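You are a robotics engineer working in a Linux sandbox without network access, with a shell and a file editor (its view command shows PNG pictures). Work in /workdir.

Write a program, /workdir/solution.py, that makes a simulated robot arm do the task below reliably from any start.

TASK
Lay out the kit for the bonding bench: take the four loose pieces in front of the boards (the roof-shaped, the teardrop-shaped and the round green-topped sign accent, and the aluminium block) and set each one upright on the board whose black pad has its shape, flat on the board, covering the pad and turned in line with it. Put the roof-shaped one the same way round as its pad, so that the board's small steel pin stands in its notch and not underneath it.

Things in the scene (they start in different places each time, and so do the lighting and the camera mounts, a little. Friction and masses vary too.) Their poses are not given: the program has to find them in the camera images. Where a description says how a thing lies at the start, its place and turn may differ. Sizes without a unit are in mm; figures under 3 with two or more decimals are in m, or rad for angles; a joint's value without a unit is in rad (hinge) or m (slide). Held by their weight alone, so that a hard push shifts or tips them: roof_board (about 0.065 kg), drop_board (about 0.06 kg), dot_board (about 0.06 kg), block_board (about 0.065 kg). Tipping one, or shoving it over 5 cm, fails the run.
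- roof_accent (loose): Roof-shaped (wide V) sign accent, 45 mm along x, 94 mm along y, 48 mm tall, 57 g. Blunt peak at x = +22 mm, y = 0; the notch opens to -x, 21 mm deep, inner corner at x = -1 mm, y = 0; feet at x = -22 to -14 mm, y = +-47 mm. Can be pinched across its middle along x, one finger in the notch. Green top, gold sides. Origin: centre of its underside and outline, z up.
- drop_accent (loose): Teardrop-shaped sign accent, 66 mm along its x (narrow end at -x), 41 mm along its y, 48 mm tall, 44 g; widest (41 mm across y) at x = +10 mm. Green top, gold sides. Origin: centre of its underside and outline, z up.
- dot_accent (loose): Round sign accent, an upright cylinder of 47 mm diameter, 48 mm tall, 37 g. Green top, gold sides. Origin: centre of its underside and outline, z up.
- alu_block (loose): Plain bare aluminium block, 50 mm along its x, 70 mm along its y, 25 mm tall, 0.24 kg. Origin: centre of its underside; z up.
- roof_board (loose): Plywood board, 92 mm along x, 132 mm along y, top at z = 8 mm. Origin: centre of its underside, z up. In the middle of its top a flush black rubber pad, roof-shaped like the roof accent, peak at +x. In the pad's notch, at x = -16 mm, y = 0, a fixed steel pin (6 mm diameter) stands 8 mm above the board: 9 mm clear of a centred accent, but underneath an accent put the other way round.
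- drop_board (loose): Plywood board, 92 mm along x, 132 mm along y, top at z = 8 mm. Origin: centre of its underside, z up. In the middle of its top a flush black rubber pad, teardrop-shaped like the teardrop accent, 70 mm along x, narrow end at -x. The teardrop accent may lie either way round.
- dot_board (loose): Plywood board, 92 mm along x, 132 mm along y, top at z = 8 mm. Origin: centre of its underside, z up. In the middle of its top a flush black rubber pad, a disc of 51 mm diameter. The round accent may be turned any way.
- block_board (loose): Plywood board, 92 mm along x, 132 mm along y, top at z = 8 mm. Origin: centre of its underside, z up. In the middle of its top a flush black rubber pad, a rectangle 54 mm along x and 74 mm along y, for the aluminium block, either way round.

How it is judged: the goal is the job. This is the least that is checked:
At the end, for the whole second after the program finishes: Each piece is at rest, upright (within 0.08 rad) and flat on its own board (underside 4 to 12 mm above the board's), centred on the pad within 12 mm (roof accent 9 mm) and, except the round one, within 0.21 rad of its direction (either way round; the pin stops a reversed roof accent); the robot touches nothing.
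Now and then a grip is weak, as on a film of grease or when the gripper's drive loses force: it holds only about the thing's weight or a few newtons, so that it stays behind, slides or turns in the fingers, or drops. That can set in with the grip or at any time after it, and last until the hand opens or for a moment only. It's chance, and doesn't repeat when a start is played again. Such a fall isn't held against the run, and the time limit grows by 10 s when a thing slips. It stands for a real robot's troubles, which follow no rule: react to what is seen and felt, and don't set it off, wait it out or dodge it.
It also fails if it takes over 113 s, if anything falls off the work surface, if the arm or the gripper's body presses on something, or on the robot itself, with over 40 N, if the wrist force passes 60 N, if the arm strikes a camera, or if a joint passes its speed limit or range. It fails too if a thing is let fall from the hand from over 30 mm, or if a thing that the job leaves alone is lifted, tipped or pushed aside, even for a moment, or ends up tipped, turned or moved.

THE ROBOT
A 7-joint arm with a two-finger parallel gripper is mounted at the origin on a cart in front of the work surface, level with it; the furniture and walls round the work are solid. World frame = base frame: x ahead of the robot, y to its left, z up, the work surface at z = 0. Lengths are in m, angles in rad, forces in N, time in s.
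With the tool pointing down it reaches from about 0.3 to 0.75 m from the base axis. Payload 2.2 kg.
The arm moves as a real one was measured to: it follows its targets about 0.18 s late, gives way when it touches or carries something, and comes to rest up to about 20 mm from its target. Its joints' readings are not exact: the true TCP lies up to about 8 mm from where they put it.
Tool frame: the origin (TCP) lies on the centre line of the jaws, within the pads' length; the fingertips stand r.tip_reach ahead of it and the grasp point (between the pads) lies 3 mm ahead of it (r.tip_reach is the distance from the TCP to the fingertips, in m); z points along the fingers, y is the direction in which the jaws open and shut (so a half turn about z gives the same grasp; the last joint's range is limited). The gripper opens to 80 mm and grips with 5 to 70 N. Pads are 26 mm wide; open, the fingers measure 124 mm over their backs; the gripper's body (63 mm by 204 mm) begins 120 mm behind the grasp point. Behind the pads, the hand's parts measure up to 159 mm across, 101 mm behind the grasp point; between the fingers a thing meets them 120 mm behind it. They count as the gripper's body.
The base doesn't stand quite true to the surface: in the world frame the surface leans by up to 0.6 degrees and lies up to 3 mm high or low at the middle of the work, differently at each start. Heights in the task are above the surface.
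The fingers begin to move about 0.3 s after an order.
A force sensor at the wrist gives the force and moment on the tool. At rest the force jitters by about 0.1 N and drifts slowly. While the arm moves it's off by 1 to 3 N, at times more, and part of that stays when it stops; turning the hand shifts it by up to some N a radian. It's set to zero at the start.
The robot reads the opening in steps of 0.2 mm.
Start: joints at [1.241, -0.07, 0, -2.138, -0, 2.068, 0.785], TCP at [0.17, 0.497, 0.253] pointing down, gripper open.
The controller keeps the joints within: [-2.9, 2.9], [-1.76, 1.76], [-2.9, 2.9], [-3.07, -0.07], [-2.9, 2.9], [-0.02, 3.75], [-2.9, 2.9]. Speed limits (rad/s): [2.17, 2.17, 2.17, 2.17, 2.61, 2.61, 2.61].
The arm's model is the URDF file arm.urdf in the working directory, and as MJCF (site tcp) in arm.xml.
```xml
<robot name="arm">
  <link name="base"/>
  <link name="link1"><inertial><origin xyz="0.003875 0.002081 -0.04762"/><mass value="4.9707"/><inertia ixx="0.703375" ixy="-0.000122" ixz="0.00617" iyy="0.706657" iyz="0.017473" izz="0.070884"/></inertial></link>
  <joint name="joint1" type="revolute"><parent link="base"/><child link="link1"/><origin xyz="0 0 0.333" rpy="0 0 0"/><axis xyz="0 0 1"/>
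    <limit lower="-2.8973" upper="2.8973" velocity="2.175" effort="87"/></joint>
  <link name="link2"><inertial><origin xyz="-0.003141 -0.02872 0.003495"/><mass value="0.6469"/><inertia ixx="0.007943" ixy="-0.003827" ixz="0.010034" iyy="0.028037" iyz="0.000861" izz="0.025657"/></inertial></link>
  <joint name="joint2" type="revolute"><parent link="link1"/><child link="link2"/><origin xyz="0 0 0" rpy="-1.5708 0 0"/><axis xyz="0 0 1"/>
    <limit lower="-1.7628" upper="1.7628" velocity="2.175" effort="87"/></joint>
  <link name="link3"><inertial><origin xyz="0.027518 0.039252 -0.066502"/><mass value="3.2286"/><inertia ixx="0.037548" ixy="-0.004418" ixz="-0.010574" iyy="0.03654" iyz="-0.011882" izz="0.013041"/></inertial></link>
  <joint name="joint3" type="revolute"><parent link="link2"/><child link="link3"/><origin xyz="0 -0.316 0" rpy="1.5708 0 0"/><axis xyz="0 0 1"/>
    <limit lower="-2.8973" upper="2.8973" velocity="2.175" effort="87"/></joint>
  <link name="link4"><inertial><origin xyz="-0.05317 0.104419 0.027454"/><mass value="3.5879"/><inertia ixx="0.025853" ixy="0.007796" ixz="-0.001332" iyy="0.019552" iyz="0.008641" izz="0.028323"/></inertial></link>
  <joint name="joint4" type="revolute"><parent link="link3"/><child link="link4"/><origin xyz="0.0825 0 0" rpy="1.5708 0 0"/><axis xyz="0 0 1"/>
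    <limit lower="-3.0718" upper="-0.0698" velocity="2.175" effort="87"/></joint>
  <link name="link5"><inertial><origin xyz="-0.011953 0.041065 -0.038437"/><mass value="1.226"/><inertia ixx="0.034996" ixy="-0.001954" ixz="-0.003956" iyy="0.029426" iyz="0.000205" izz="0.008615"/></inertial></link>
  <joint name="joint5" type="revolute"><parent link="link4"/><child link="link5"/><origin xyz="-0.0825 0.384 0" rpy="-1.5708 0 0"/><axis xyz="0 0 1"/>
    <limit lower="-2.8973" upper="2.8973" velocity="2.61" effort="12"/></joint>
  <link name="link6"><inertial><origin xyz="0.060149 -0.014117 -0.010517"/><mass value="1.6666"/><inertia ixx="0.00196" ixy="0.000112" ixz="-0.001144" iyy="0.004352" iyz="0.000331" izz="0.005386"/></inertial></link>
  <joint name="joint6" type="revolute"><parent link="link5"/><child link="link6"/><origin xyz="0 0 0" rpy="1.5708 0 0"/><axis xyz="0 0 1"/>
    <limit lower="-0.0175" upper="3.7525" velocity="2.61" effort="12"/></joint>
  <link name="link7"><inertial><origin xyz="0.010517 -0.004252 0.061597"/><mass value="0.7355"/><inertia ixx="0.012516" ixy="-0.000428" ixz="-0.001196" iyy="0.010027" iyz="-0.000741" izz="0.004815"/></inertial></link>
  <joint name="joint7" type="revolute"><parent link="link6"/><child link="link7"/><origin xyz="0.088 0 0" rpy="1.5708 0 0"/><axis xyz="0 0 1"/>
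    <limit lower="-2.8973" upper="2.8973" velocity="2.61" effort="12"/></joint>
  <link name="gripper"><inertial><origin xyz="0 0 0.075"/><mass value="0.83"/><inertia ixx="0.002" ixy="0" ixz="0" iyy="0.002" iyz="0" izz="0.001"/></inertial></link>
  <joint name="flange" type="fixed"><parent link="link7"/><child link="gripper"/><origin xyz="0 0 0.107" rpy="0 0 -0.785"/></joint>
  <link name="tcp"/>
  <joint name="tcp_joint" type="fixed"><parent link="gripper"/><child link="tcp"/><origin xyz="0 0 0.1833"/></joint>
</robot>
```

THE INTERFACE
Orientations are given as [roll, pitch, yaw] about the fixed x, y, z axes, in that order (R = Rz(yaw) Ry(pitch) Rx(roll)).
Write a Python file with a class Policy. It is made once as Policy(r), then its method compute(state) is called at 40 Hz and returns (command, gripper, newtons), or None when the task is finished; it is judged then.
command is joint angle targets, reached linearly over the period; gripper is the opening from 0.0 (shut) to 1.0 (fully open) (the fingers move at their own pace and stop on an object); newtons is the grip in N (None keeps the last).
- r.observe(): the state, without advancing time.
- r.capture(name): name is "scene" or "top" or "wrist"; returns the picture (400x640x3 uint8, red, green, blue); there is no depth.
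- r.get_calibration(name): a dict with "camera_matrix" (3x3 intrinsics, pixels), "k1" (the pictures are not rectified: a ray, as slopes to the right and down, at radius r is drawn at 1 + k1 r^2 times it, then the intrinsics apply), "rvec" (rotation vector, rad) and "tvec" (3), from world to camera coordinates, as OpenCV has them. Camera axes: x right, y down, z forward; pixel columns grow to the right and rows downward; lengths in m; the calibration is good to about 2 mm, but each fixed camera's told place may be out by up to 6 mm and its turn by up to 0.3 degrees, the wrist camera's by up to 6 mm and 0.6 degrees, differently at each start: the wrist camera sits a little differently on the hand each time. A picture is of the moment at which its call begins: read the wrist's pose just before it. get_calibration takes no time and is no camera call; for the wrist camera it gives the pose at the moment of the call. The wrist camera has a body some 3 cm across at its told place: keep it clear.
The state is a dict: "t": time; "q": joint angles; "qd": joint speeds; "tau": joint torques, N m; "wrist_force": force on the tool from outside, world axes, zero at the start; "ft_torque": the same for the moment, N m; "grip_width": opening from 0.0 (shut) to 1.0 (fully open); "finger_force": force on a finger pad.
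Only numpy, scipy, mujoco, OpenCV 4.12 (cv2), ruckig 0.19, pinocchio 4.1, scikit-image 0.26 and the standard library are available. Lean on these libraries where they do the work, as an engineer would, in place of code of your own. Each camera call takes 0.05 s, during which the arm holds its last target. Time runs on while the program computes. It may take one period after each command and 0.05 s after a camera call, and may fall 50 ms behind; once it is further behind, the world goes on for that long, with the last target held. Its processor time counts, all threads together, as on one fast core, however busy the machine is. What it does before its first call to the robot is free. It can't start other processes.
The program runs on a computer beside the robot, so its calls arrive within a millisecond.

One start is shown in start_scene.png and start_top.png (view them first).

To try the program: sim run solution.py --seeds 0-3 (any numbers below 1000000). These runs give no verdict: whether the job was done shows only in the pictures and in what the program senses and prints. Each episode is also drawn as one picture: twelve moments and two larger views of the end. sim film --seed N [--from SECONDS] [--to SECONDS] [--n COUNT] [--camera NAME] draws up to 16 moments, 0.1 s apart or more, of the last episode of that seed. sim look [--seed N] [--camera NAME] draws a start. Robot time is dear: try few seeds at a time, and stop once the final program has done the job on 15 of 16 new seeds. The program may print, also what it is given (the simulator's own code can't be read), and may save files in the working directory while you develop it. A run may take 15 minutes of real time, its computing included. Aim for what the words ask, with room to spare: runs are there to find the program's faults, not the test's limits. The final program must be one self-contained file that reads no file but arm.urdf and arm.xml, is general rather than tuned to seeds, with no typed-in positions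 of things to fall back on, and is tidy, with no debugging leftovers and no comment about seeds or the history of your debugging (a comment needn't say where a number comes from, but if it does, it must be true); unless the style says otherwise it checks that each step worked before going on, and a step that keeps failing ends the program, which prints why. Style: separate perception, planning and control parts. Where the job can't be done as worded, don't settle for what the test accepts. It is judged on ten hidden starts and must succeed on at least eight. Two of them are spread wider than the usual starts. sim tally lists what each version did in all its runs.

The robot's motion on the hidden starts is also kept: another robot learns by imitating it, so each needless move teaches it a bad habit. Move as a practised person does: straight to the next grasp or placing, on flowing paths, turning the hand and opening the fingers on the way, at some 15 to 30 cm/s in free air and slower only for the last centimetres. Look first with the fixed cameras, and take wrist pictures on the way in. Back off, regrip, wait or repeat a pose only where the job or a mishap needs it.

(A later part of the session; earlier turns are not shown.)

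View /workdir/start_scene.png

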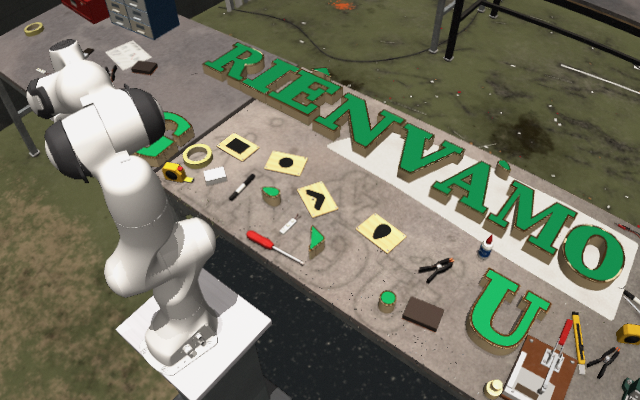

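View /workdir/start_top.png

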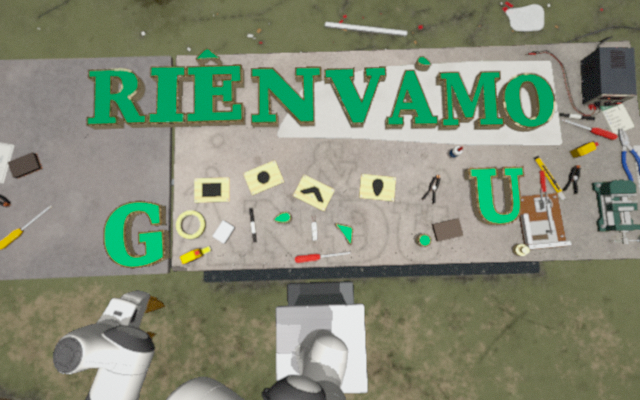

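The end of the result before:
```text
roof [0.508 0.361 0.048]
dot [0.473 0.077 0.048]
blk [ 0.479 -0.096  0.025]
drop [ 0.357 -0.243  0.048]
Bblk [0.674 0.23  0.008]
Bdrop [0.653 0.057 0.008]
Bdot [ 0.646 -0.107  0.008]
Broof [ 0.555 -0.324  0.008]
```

```bash
cd /workdir; cat > dev/probe1.py <<'E'
import numpy as np, pickle, mujoco
from scipy.spatial.transform import Rotation as Rot
m=mujoco.MjModel.from_xml_path('arm.xml'); d=mujoco.MjData(m)
def fk(q):
    d.qpos[:]=q; mujoco.mj_kinematics(m,d); mujoco.mj_comPos(m,d)
    J=np.zeros((6,7)); mujoco.mj_jacSite(m,d,J[:3],J[3:],0)
    return d.site_xpos[0].copy(), d.site_xmat[0].reshape(3,3).copy(), J
def ik(p,yaw,q):
    R=Rot.from_euler('xyz',[np.pi,0,yaw]).as_matrix(); q=q.copy()
    for _ in range(4):
        pp,RR,J=fk(q); e=np.r_[p-pp,Rot.from_matrix(R@RR.T).as_rotvec()]
        J=np.vstack([J,np.eye(7)[2]]); q+=np.linalg.solve(J,np.r_[e,-q[2]])
    return q
class Policy:
    def __init__(s,r):
        s.r=r; s.log=[]; s.pics=[]; s.st=r.observe(); s.q=s.st['q'].copy(); s.g=1.; s.N=20
        s.x=np.r_[fk(s.q)[0],1.241]; s.gen=s.run()
    def snap(s,tag,cam='wrist'):
        st=s.r.observe(); c=s.r.get_calibration(cam); s.pics.append((tag,cam,st,c,s.r.capture(cam)))
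    def move(s,x,T,wait=.5,tag=None,mid=False):
        x=np.array(x,float); a=s.x.copy(); t0=s.st['t']; 
        while s.st['t']-t0<T+wait:
            u=min(1,(s.st['t']-t0+.025)/T); s.x=a+(x-a)*(10*u**3-15*u**4+6*u**5)
            if mid and u>.55: s.snap('mid'); mid=False
            s.q=ik(s.x[:3],s.x[3],s.q); yield
        if tag: s.snap(tag)
    def run(s):
        s.snap('start'); s.snap('start','top'); s.snap('start','scene')
        yield from s.move([.508,.361,.14,.6],1.8,tag='roof',mid=True)
        yield from s.move([.508,.361,.085,.6],.6,tag='roof')
        yield from s.move([.674,.23,.11,0],1.2,tag='Bblk')
        yield from s.move([.653,.057,.11,0],1.0,tag='Bdrop',mid=True)
        yield from s.move([.555,-.324,.11,.4],1.8,tag='Broof')
        yield from s.move([.357,-.243,.09,-1.5],1.5,tag='drop')
        yield from s.move([.479,-.096,.09,-.5],1.2,tag='blk')
        yield from s.move([.473,.077,.10,1.57],1.6,tag='dot')
        yield from s.move([.473,.077,.045,1.57],.8,tag='dot')
        s.g=0
        yield from s.move(s.x,1.0,tag='grip')
        yield from s.move([.473,.077,.10,1.57],.6,0,tag='lift')
        yield from s.move([.646,-.107,.10,0],1.5,tag='Bdot')
        yield from s.move([.646,-.107,.04,0],1.5,tag='down')
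        s.g=.8
        yield from s.move(s.x,.5,tag='open')
        yield from s.move([.646,-.107,.13,0],.8,tag='up')
        s.g=0
        yield from s.move(s.x,1.,tag='shut'); s.snap('end','top'); s.snap('end','scene')
        pickle.dump((s.log,s.pics),open('/workdir/data/probe1.pkl','wb'))
    def compute(s,st):
        s.st=st
        try: next(s.gen)
        except StopIteration: return None
        s.log.append(dict(st,cmd=s.q.copy(),g=s.g,t2=s.r.observe()['t'])); return s.q,s.g,s.N
E
sim run dev/probe1.py --seeds 1; python3 -c "
import pickle,cv2,numpy as np
log,pics=pickle.load(open('data/probe1.pkl','rb'))
ims=[cv2.putText(p[4][...,::-1].copy(),p[0],(5,20),0,.7,(0,0,255),2) for p in pics if p[1]=='wrist'][1:]
print(len(ims)); ims+=[ims[0]*0]*(18-len(ims))
cv2.imwrite('pics/m.png',np.vstack([np.hstack(ims[i:i+3]) for i in range(0,9,3)]))
cv2.imwrite('pics/m2.png',np.vstack([np.hstack(ims[i:i+3]) for i in range(9,18,3)]))"; python3 -c "import matplotlib"
```

View /workdir/pics/m.png

View /workdir/pics/m2.png

```text
seed 1: ran (27.5 s)
  peaks (forces smoothed over 0.04 s; joint_speed as a share of its limit): {'wrist_N': 9.26, 'joint_speed': 0.83}
seed 1 drawn, picture: /workdir/pics/film_3_1.png
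1 run
18
Traceback (most recent call last):
  File "<string>", line 1, in <module>
    import matplotlib
ModuleNotFoundError: No module named 'matplotlib'
```

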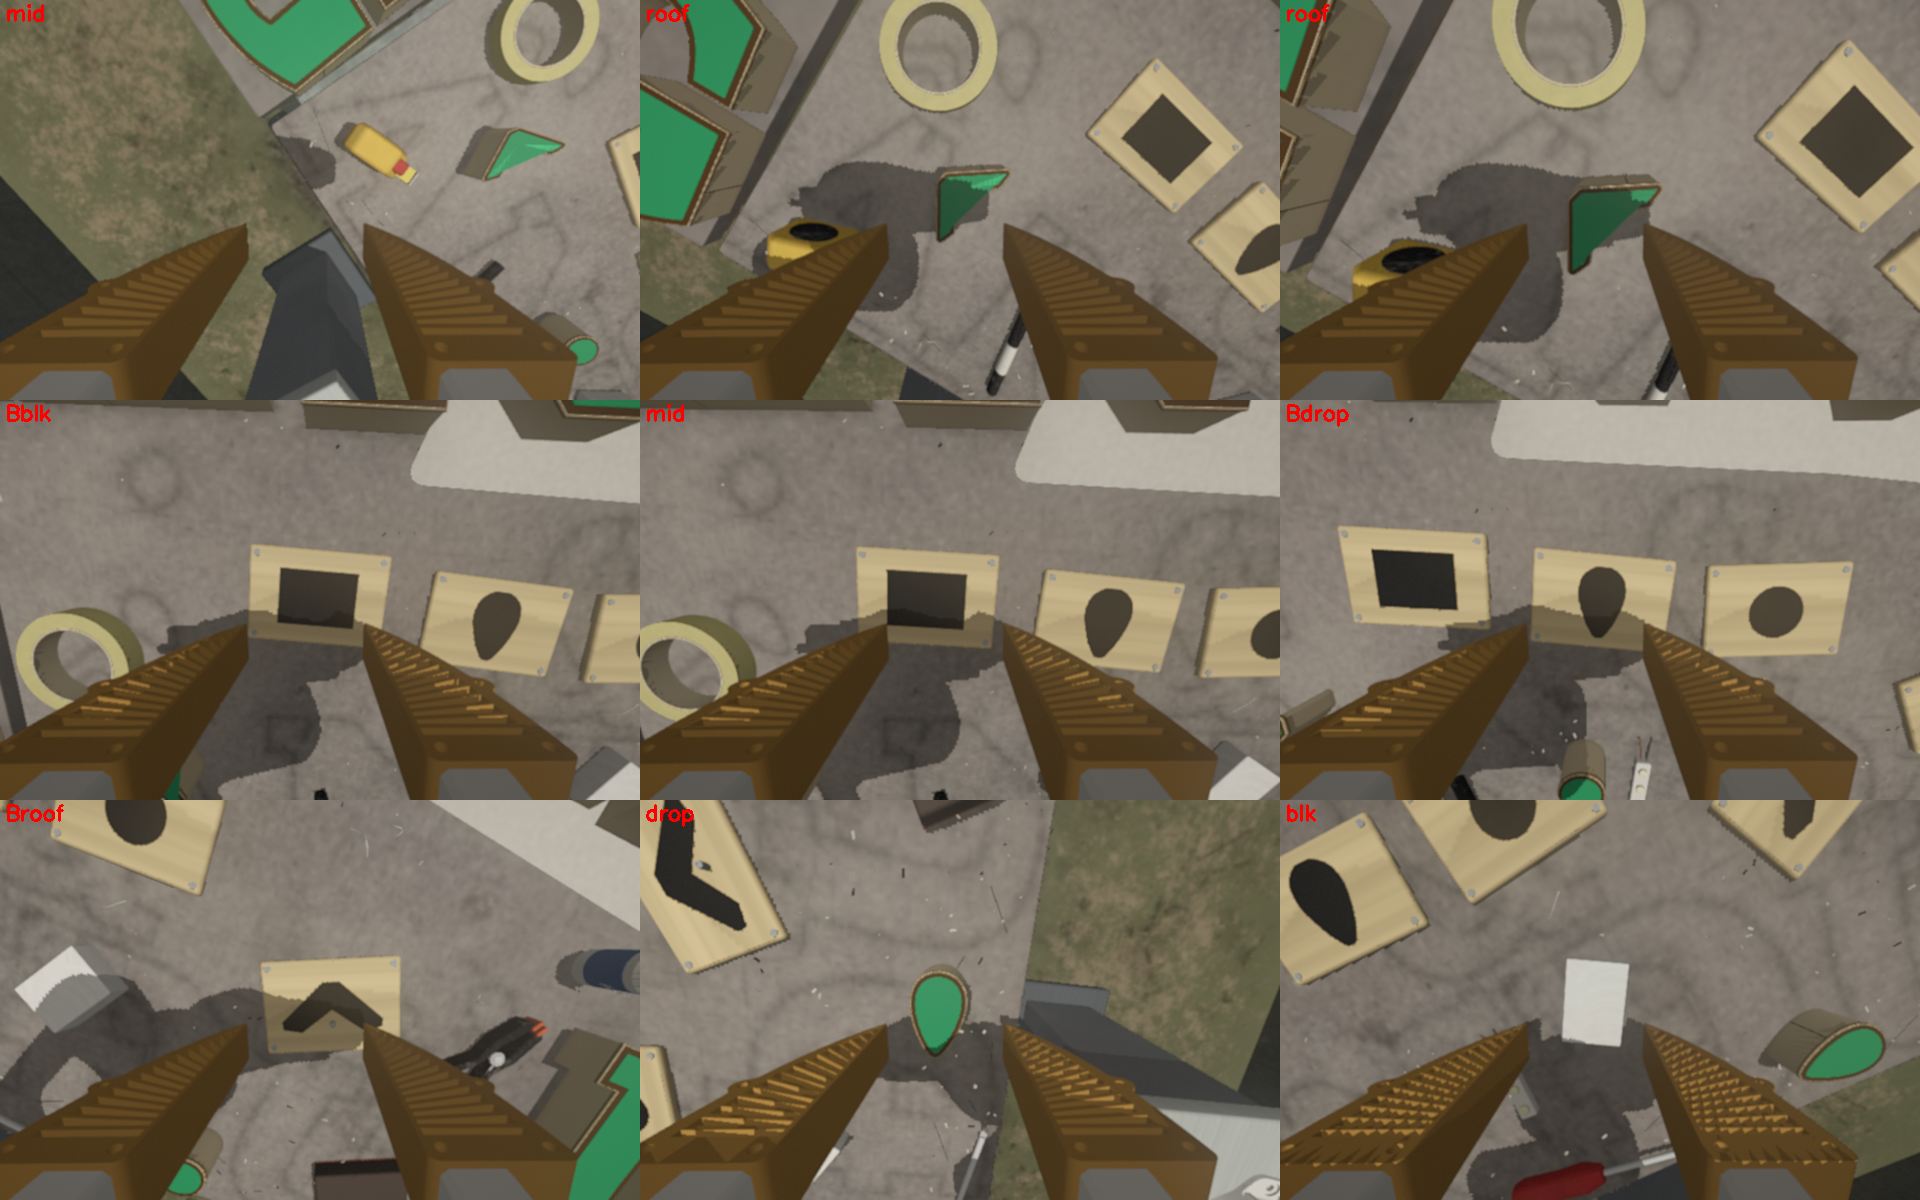

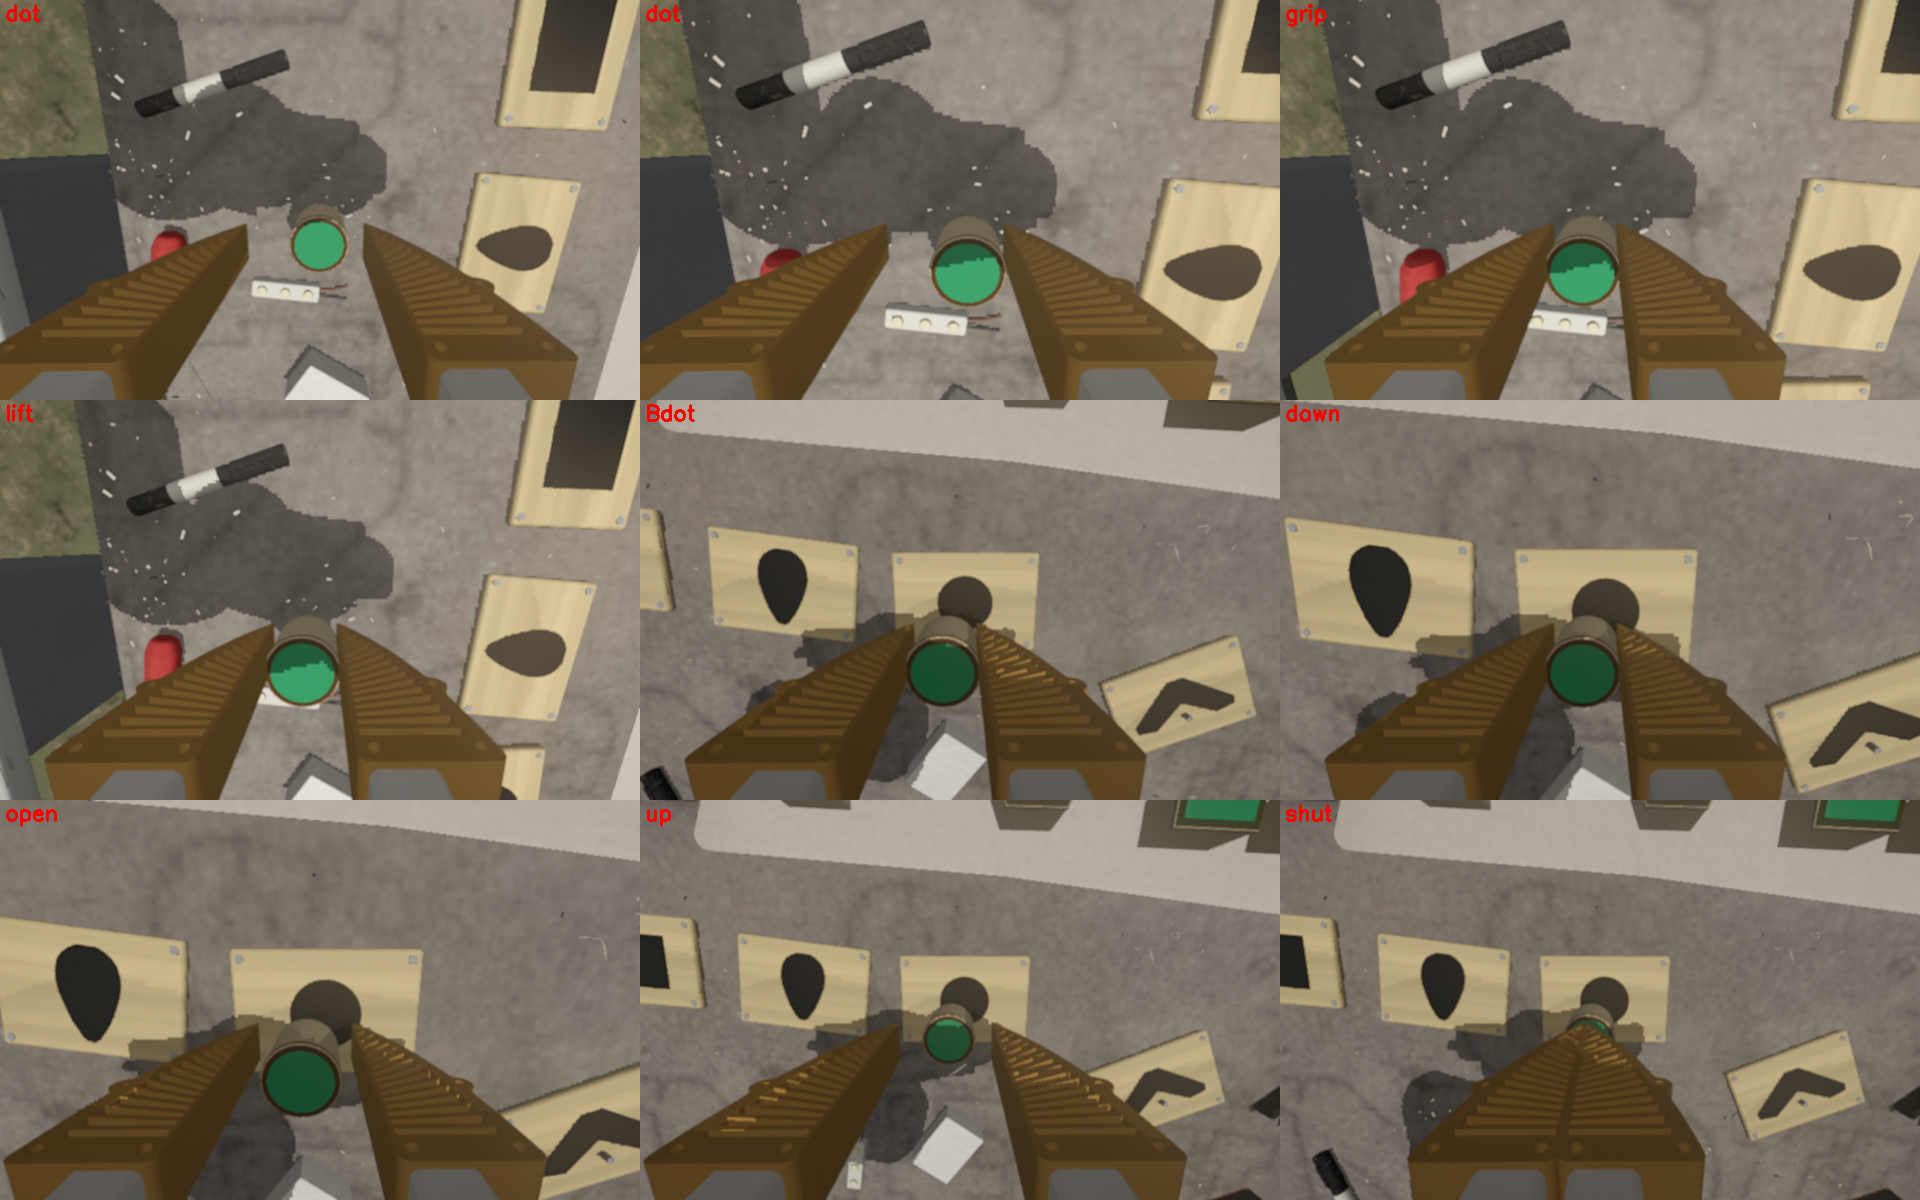

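```bash
cd /workdir; cat > dev/plot.py <<'E'
import numpy as np, cv2
COL=[(200,0,0),(0,140,0),(0,0,220),(0,150,200),(160,0,160),(120,120,0),(0,0,0)]
def plot(t,panels,f,W=1900,H=220):
    out=[]
    for name,Y in panels:
        Y=np.asarray(Y,float).reshape(len(t),-1); im=np.full((H,W,3),255,np.uint8)
        lo,hi=np.nanmin(Y),np.nanmax(Y); hi=max(hi,lo+1e-9)
        X=60+(t-t[0])/(t[-1]-t[0])*(W-70)
        for s in range(int(t[0])+1,int(t[-1])+1):
            x=int(60+(s-t[0])/(t[-1]-t[0])*(W-70)); cv2.line(im,(x,0),(x,H),(225,)*3); cv2.putText(im,str(s),(x,H-2),0,.35,(0,0,0))
        y=lambda v:H-12-(v-lo)/(hi-lo)*(H-24)
        for v in list(np.linspace(lo,hi,5))+([0] if lo<0<hi else []):
            cv2.line(im,(60,int(y(v))),(W,int(y(v))),(150,)*3 if v==0 else (225,)*3); cv2.putText(im,f'{v:.3g}',(0,int(y(v))+4),0,.4,(0,0,0))
        for k in range(Y.shape[1]): cv2.polylines(im,[np.c_[X,y(np.nan_to_num(Y[:,k]))].astype(np.int32)],False,COL[k%7],1,cv2.LINE_AA)
        cv2.putText(im,name,(70,14),0,.5,(0,0,0)); out.append(im)
    cv2.imwrite(f,np.vstack(out))
E
cat > dev/c.py <<'E'
import sys; sys.path.insert(0,'dev')
from probe1 import *; from plot import plot
import cv2
np.set_printoptions(precision=3,suppress=True,linewidth=170)
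log,pics=pickle.load(open('data/probe1.pkl','rb'))
A=lambda k:np.array([l[k] for l in log]); t=A('t')
P=np.array([fk(q)[0] for q in A('q')]); C=np.array([fk(q)[0] for q in A('cmd')])
G=[]
for q,qd in zip(A('q'),A('qd')):
    d.qpos[:]=q; d.qvel[:]=qd; mujoco.mj_forward(m,d); G.append(d.qfrc_bias.copy())
G=np.array(G)
plot(t,[('p',np.c_[P,C]),('err mm',(C-P)*1e3),('qerr',A('cmd')-A('q')),('qd',A('qd')),('tau-g',A('tau')-G),('F',A('wrist_force')),('grip',np.c_[A('g'),A('grip_width'),A('finger_force')/20])],'pics/m.png')
print(np.unique(np.diff(t).round(3),return_counts=True))
z=[cv2.resize(pics[i][4][y:y+130,x:x+130,::-1],None,fx=5,fy=5,interpolation=cv2.INTER_CUBIC) for i,x,y in [(5,270,160),(3,445,85),(10,230,145),(12,255,175),(14,235,200),(9,270,140)]]
cv2.imwrite('pics/m2.png',np.vstack([np.hstack(z[:3]),np.hstack(z[3:])]))
E
python3 dev/c.py
```

View /workdir/pics/m.png

View /workdir/pics/m2.png

```text
(array([0.025, 0.075, 0.175]), array([983,  17,   1]))
```

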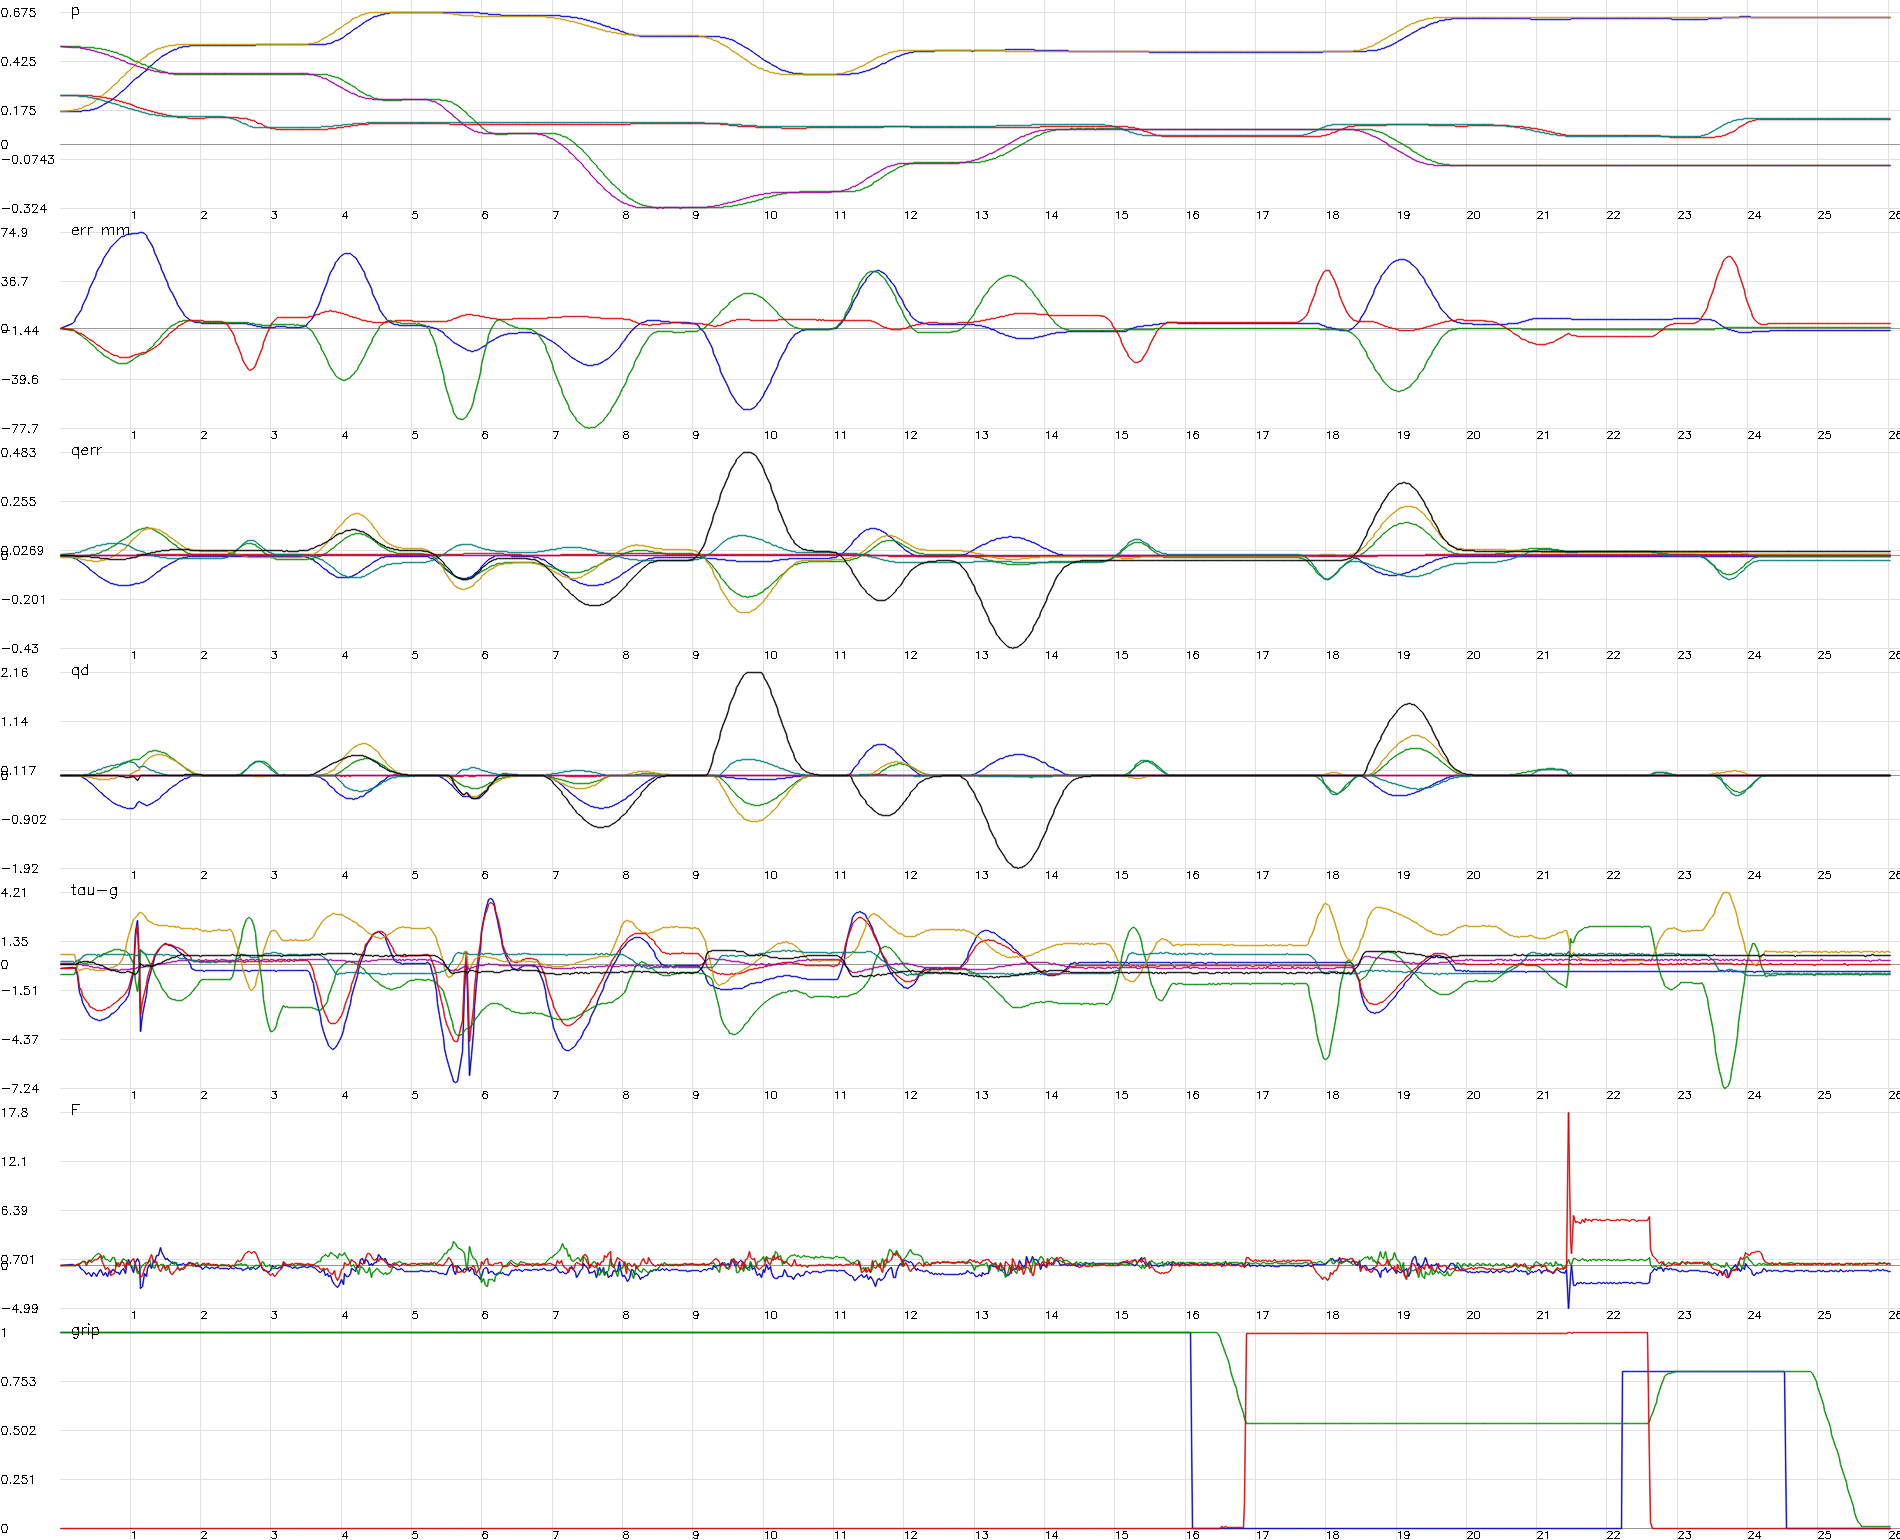

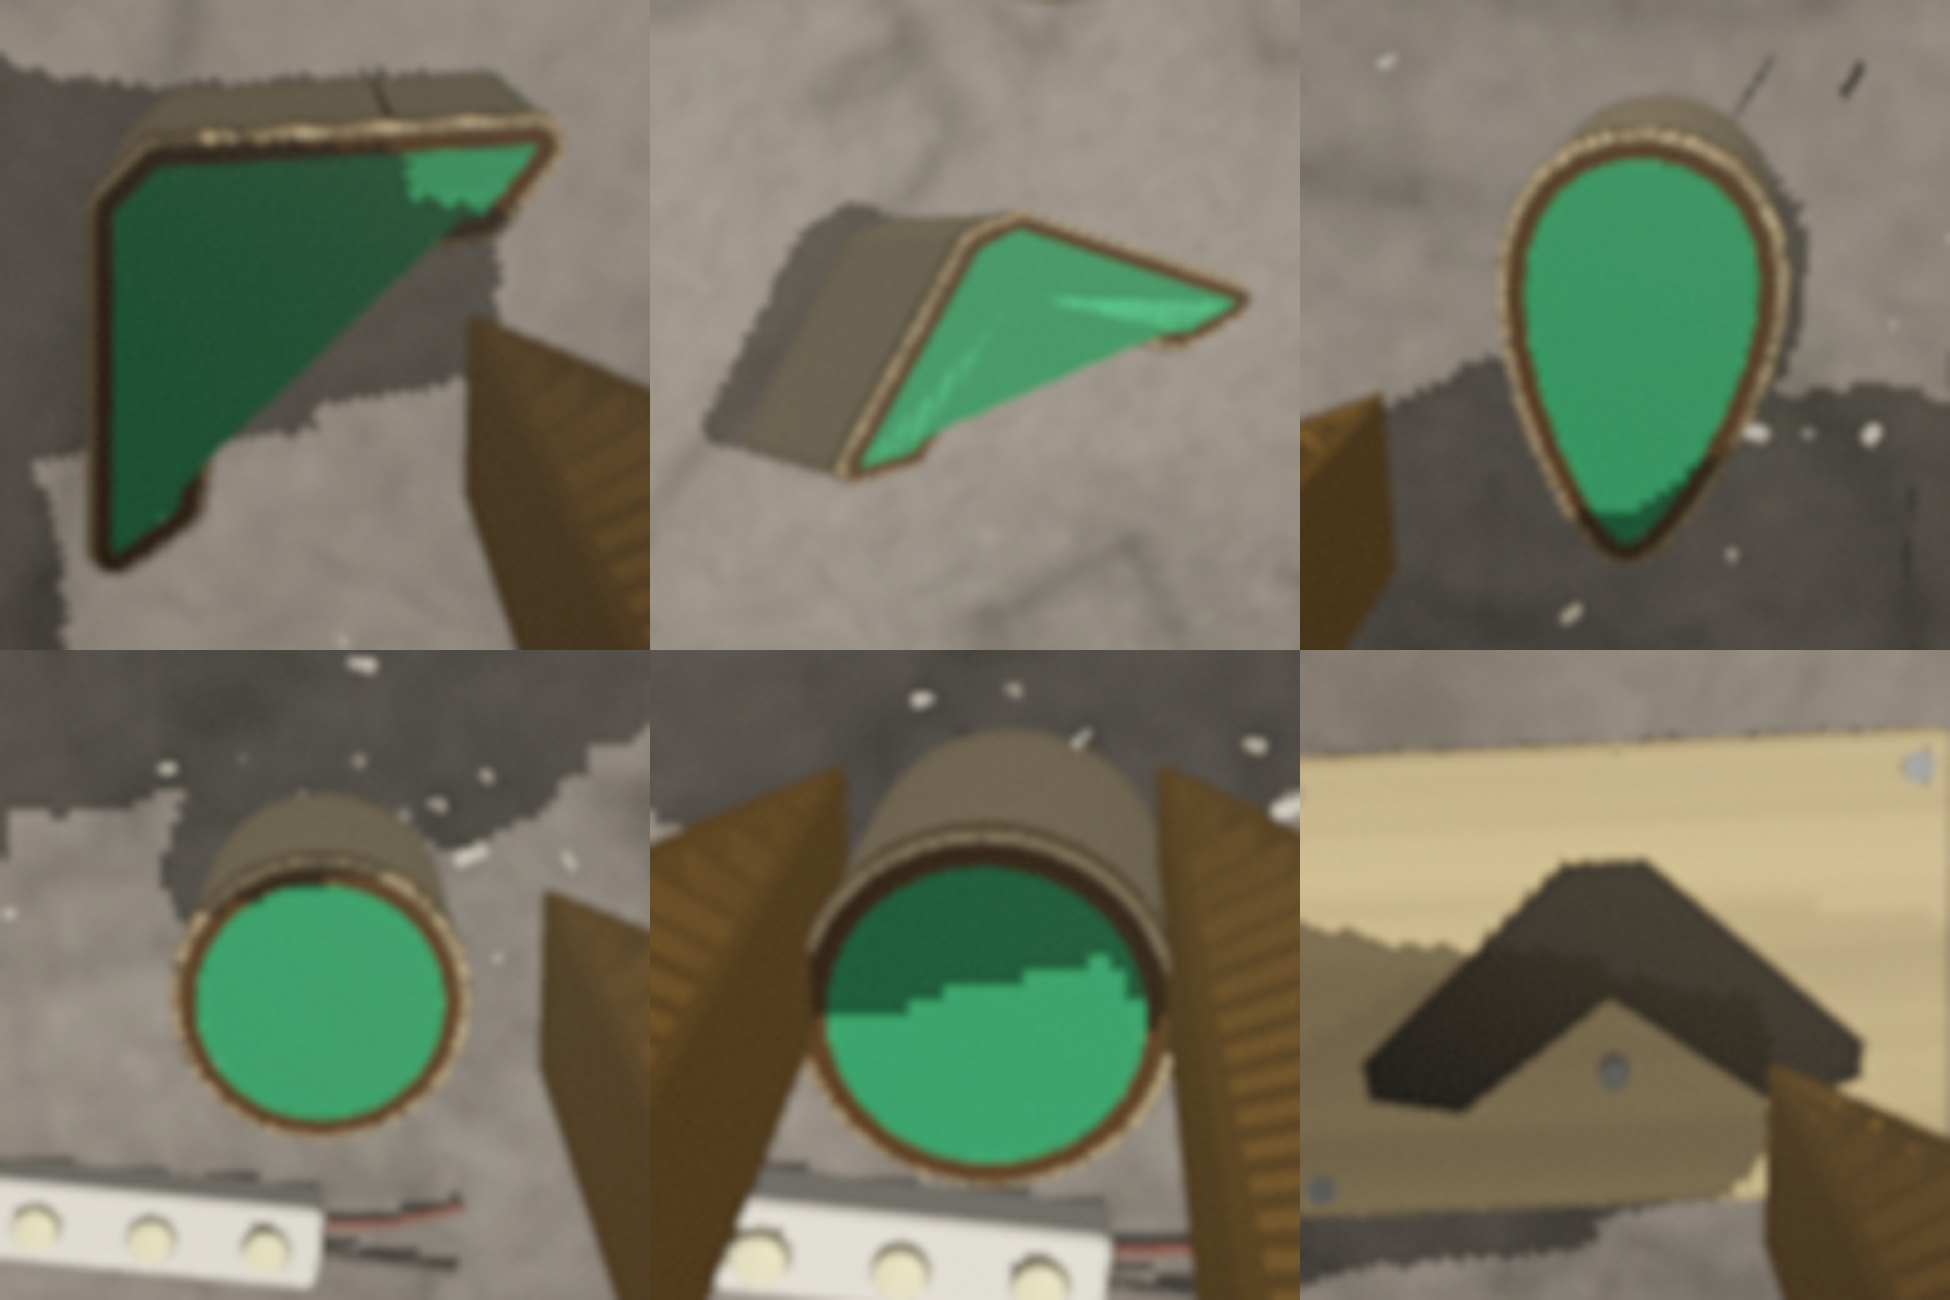

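```bash
cd /workdir; cat > dev/d.py <<'E'
import sys; sys.path.insert(0,'dev')
from probe1 import *; from plot import plot
from scipy.optimize import least_squares
np.set_printoptions(precision=3,suppress=True,linewidth=170)
log,pics=pickle.load(open('data/probe1.pkl','rb'))
A=lambda k:np.array([l[k] for l in log]); t=A('t'); t2=A('t2'); q=A('q'); qd=A('qd'); cmd=A('cmd')
G=[];Js=[];Ms=[]
for a,b in zip(q,qd):
    d.qpos[:]=a; d.qvel[:]=b; mujoco.mj_forward(m,d); G.append(d.qfrc_bias.copy()); 
    M=np.zeros((7,7)); mujoco.mj_fullM(m,d,M) if False else None
    Ms.append(np.array([ (lambda v:(mujoco.mj_mulM(m,d,v,e),v)[1])(np.zeros(7)) for e in np.eye(7)])); Js.append(fk(a)[2])
G=np.array(G);Js=np.array(Js);Ms=np.array(Ms); u=A('tau')-G
# piecewise-linear target
T=np.ravel(np.c_[t2+1e-6,t2+.025]); V=np.stack([np.r_[cmd[:1],cmd[:-1]],cmd],1).reshape(-1,7)
for off in (0,.1833,.107):
  for delay in (0,.0125,.025,.04,.05,.06,.075):
    c=np.array([np.interp(t-delay,T,V[:,j]) for j in range(7)]).T; e=c-q
    J=Js.copy()
    for i in range(len(t)):
        r=-fk(q[i])[1][:,2]*off; J[i,:3]+=np.cross(J[i,3:].T,r).T
    cols=[]
    for v in (e,-qd):
        for j in range(7): x=np.zeros_like(v); x[:,j]=v[:,j]; cols.append(x)
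        for s in (slice(0,3),slice(3,6)): cols.append(np.einsum('nij,nik,nk->nj',J[:,s],J[:,s],v))
    for j in range(7): x=np.zeros_like(e); x[:,j]=1; cols.append(x)
    cols.append(G)
    X=np.stack([c_.ravel() for c_ in cols],1); w=np.linalg.lstsq(X,u.ravel(),rcond=None)[0]
    res=(u.ravel()-X@w).reshape(-1,7); print(off,delay,res.std(0)); print('    K',w[:9],'D',w[9:18],w[18:])
qdd=np.gradient(qd,t,axis=0); fr=u-np.einsum('nij,nj->ni',Ms,qdd)
for j in range(7):
    k=np.abs(qd[:,j])>.03
    if k.sum()>10: print(j,np.linalg.lstsq(np.c_[np.sign(qd[k,j]),qd[k,j],np.ones(k.sum())],fr[k,j],rcond=None)[0])
E
python3 dev/d.py
```

```text
0 0 [0.456 0.442 0.352 0.456 0.228 0.245 0.244]
    K [  33.798   38.45    54.064   11.685 2964.813   23.808    9.694  200.72     5.5  ] D [  5.822   6.847  -7.629   3.232 -23.224   2.637   1.591  25.482   0.996] [-0.087  0.025 -0.029  0.407  0.106  0.013  0.004  0.007]
0 0.0125 [0.428 0.387 0.333 0.429 0.225 0.253 0.209]
    K [  39.27    40.662   52.247   13.257 2722.669   24.725   11.242  219.627    6.237] D [  6.269   7.101  -8.815   3.616 -22.872   2.576   1.757  26.249   1.08 ] [-0.069  0.172 -0.028  0.314  0.1   -0.002 -0.002  0.009]
0 0.025 [0.414 0.329 0.324 0.4   0.222 0.266 0.165]
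    K [  45.738   42.879   50.359   14.931 2445.42    25.486   12.837  240.249    7.036] D [  6.726   7.325 -10.744   3.998 -22.195   2.449   1.894  26.887   1.158] [-0.05   0.327 -0.029  0.215  0.093 -0.021 -0.007  0.011]
0 0.04 [0.333 0.256 0.278 0.371 0.221 0.291 0.111]
    K [  57.648   45.414   46.799   16.54  2066.124   26.413   14.421  269.505    7.786] D [  7.635   7.49  -12.294   4.33  -22.638   2.238   1.946  27.625   1.195] [-0.011  0.518 -0.027  0.091  0.084 -0.046 -0.013  0.013]
0 0.05 [0.295 0.213 0.264 0.356 0.221 0.311 0.077]
    K [  66.903   47.052   44.037   17.456 1808.926   26.939   15.262  289.928    8.137] D [  8.207   7.56  -14.181   4.494 -22.6     2.053   1.92   27.861   1.186] [ 0.016  0.646 -0.027  0.008  0.077 -0.064 -0.015  0.014]
0 0.06 [0.239 0.18  0.253 0.349 0.222 0.333 0.059]
    K [  78.69    48.597   40.684   17.951 1700.698   27.529   15.798  311.467    8.234] D [  8.915   7.566 -14.101   4.554 -23.399   1.847   1.831  27.817   1.133] [ 0.052  0.767 -0.025 -0.071  0.073 -0.081 -0.016  0.015]
0 0.075 [0.272 0.183 0.302 0.355 0.224 0.365 0.084]
    K [  96.358   50.856   35.194   18.087 1612.257   28.383   16.245  341.352    7.857] D [  9.541   7.51  -15.17    4.486 -24.25    1.503   1.631  26.908   0.984] [ 0.099  0.935 -0.026 -0.176  0.068 -0.101 -0.014  0.017]
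0.1833 0 [0.452 0.416 0.366 0.329 0.114 0.162 0.245]
    K [  14.969   25.628   52.213   16.233 1875.562   21.79     8.731  251.834    6.553] D [ 2.79   5.045 -1.391  4.035 -0.901  2.761  1.359 33.052  1.24 ] [-0.093 -0.316  0.03   0.561  0.046  0.082  0.006 -0.002]
0.1833 0.0125 [0.423 0.352 0.343 0.28  0.1   0.135 0.21 ]
    K [  17.462   26.425   51.903   18.048 1591.192   22.736    9.72   277.741    7.922] D [ 2.984  5.211 -1.695  4.421 -2.04   2.779  1.433 34.25   1.428] [-0.079 -0.196  0.034  0.476  0.04   0.07  -0.    -0.001]
0.1833 0.025 [0.405 0.284 0.327 0.226 0.083 0.106 0.167]
    K [  20.482   27.033   52.144   19.975 1245.857   23.49    10.581  306.477    9.581] D [ 3.188  5.349 -2.636  4.801 -3.153  2.734  1.46  35.3    1.636] [-0.062 -0.069  0.035  0.385  0.031  0.055 -0.006  0.   ]
0.1833 0.04 [0.316 0.191 0.257 0.159 0.062 0.072 0.112]
    K [ 27.325  27.197  51.675  21.926 849.188  24.308  11.074 348.078  11.633] D [ 3.775  5.399 -2.828  5.131 -4.725  2.605  1.372 36.603  1.841] [-0.029  0.081  0.041  0.272  0.022  0.032 -0.011  0.001]
0.1833 0.05 [0.27  0.134 0.219 0.122 0.05  0.051 0.072]
    K [ 33.011  27.121  51.502  23.063 589.335  24.725  11.063 377.608  13.012] D [ 4.184  5.408 -3.91   5.289 -5.486  2.472  1.252 37.134  1.948] [-0.004  0.18   0.042  0.196  0.015  0.015 -0.014  0.001]
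0.1833 0.06 [0.196 0.093 0.166 0.111 0.048 0.037 0.047]
    K [ 40.965  26.805  50.872  23.764 398.784  25.167  10.69  409.502  14.185] D [ 4.77   5.368 -2.453  5.338 -5.997  2.309  1.078 37.34   1.996] [ 0.029  0.27   0.046  0.124  0.01  -0.002 -0.015  0.001]
0.1833 0.075 [0.219 0.139 0.187 0.164 0.062 0.038 0.069]
    K [ 53.747  26.468  49.697  24.104 241.902  25.842   9.823 454.241  15.329] D [ 5.425  5.324 -1.898  5.229 -5.867  2.03   0.792 36.433  1.946] [ 0.074  0.395  0.046  0.03   0.005 -0.023 -0.014  0.001]
0.107 0 [0.453 0.418 0.358 0.367 0.143 0.166 0.245]
    K [  21.185   31.352   52.849   13.554 2371.854   23.555    8.953  234.795    6.304] D [  3.797   5.808  -2.221   3.603 -11.554   2.814   1.42   30.486   1.176] [-0.095 -0.167  0.01   0.492  0.076  0.058  0.005  0.002]
0.107 0.0125 [0.424 0.356 0.334 0.324 0.134 0.153 0.21 ]
    K [  24.63    32.773   51.801   15.178 2096.216   24.597   10.136  258.555    7.455] D [  4.065   6.007  -2.864   3.986 -12.174   2.803   1.528  31.58    1.326] [-0.08  -0.035  0.013  0.403  0.069  0.045 -0.001  0.003]
0.107 0.025 [0.407 0.289 0.318 0.277 0.126 0.146 0.166]
    K [  28.757   34.09    51.035   16.905 1767.191   25.469   11.257  284.814    8.813] D [  4.342   6.176  -4.211   4.366 -12.661   2.726   1.595  32.539   1.487] [-0.064  0.106  0.014  0.307  0.062  0.028 -0.007  0.004]
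0.107 0.04 [0.321 0.2   0.251 0.222 0.12  0.15  0.11 ]
    K [  37.259   35.312   49.104   18.576 1354.43    26.497   12.144  322.586   10.399] D [  5.026   6.27   -4.934   4.698 -14.041   2.564   1.559  33.707   1.63 ] [-0.03   0.275  0.019  0.187  0.052  0.004 -0.012  0.005]
0.107 0.05 [0.277 0.144 0.217 0.19  0.12  0.159 0.07 ]
    K [  44.125   36.004   47.723   19.529 1076.115   27.072   12.444  349.298   11.404] D [  5.483   6.302  -6.361   4.862 -14.67    2.407   1.475  34.177   1.693] [-0.006  0.387  0.019  0.107  0.046 -0.013 -0.014  0.006]
0.107 0.06 [0.208 0.104 0.175 0.173 0.122 0.174 0.044]
    K [ 53.368  36.534  45.814  20.042 907.892  27.702  12.407 377.952  12.181] D [  6.107   6.28   -5.414   4.919 -15.596   2.222   1.334  34.334   1.702] [ 0.028  0.493  0.023  0.03   0.041 -0.029 -0.015  0.006]
0.107 0.075 [0.233 0.136 0.209 0.191 0.132 0.199 0.068]
    K [ 67.8    37.389  42.616  20.156 760.177  28.626  12.03  418.154  12.759] D [  6.747   6.23   -5.478   4.839 -16.318   1.905   1.083  33.479   1.612] [ 0.072  0.638  0.022 -0.071  0.036 -0.05  -0.014  0.007]
0 [ 0.77   0.888 -0.399]
1 [ 1.296 -0.405 -1.593]
3 [1.029 0.18  1.111]
5 [ 0.565 -0.169  0.023]
6 [0.514 0.047 0.013]
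```

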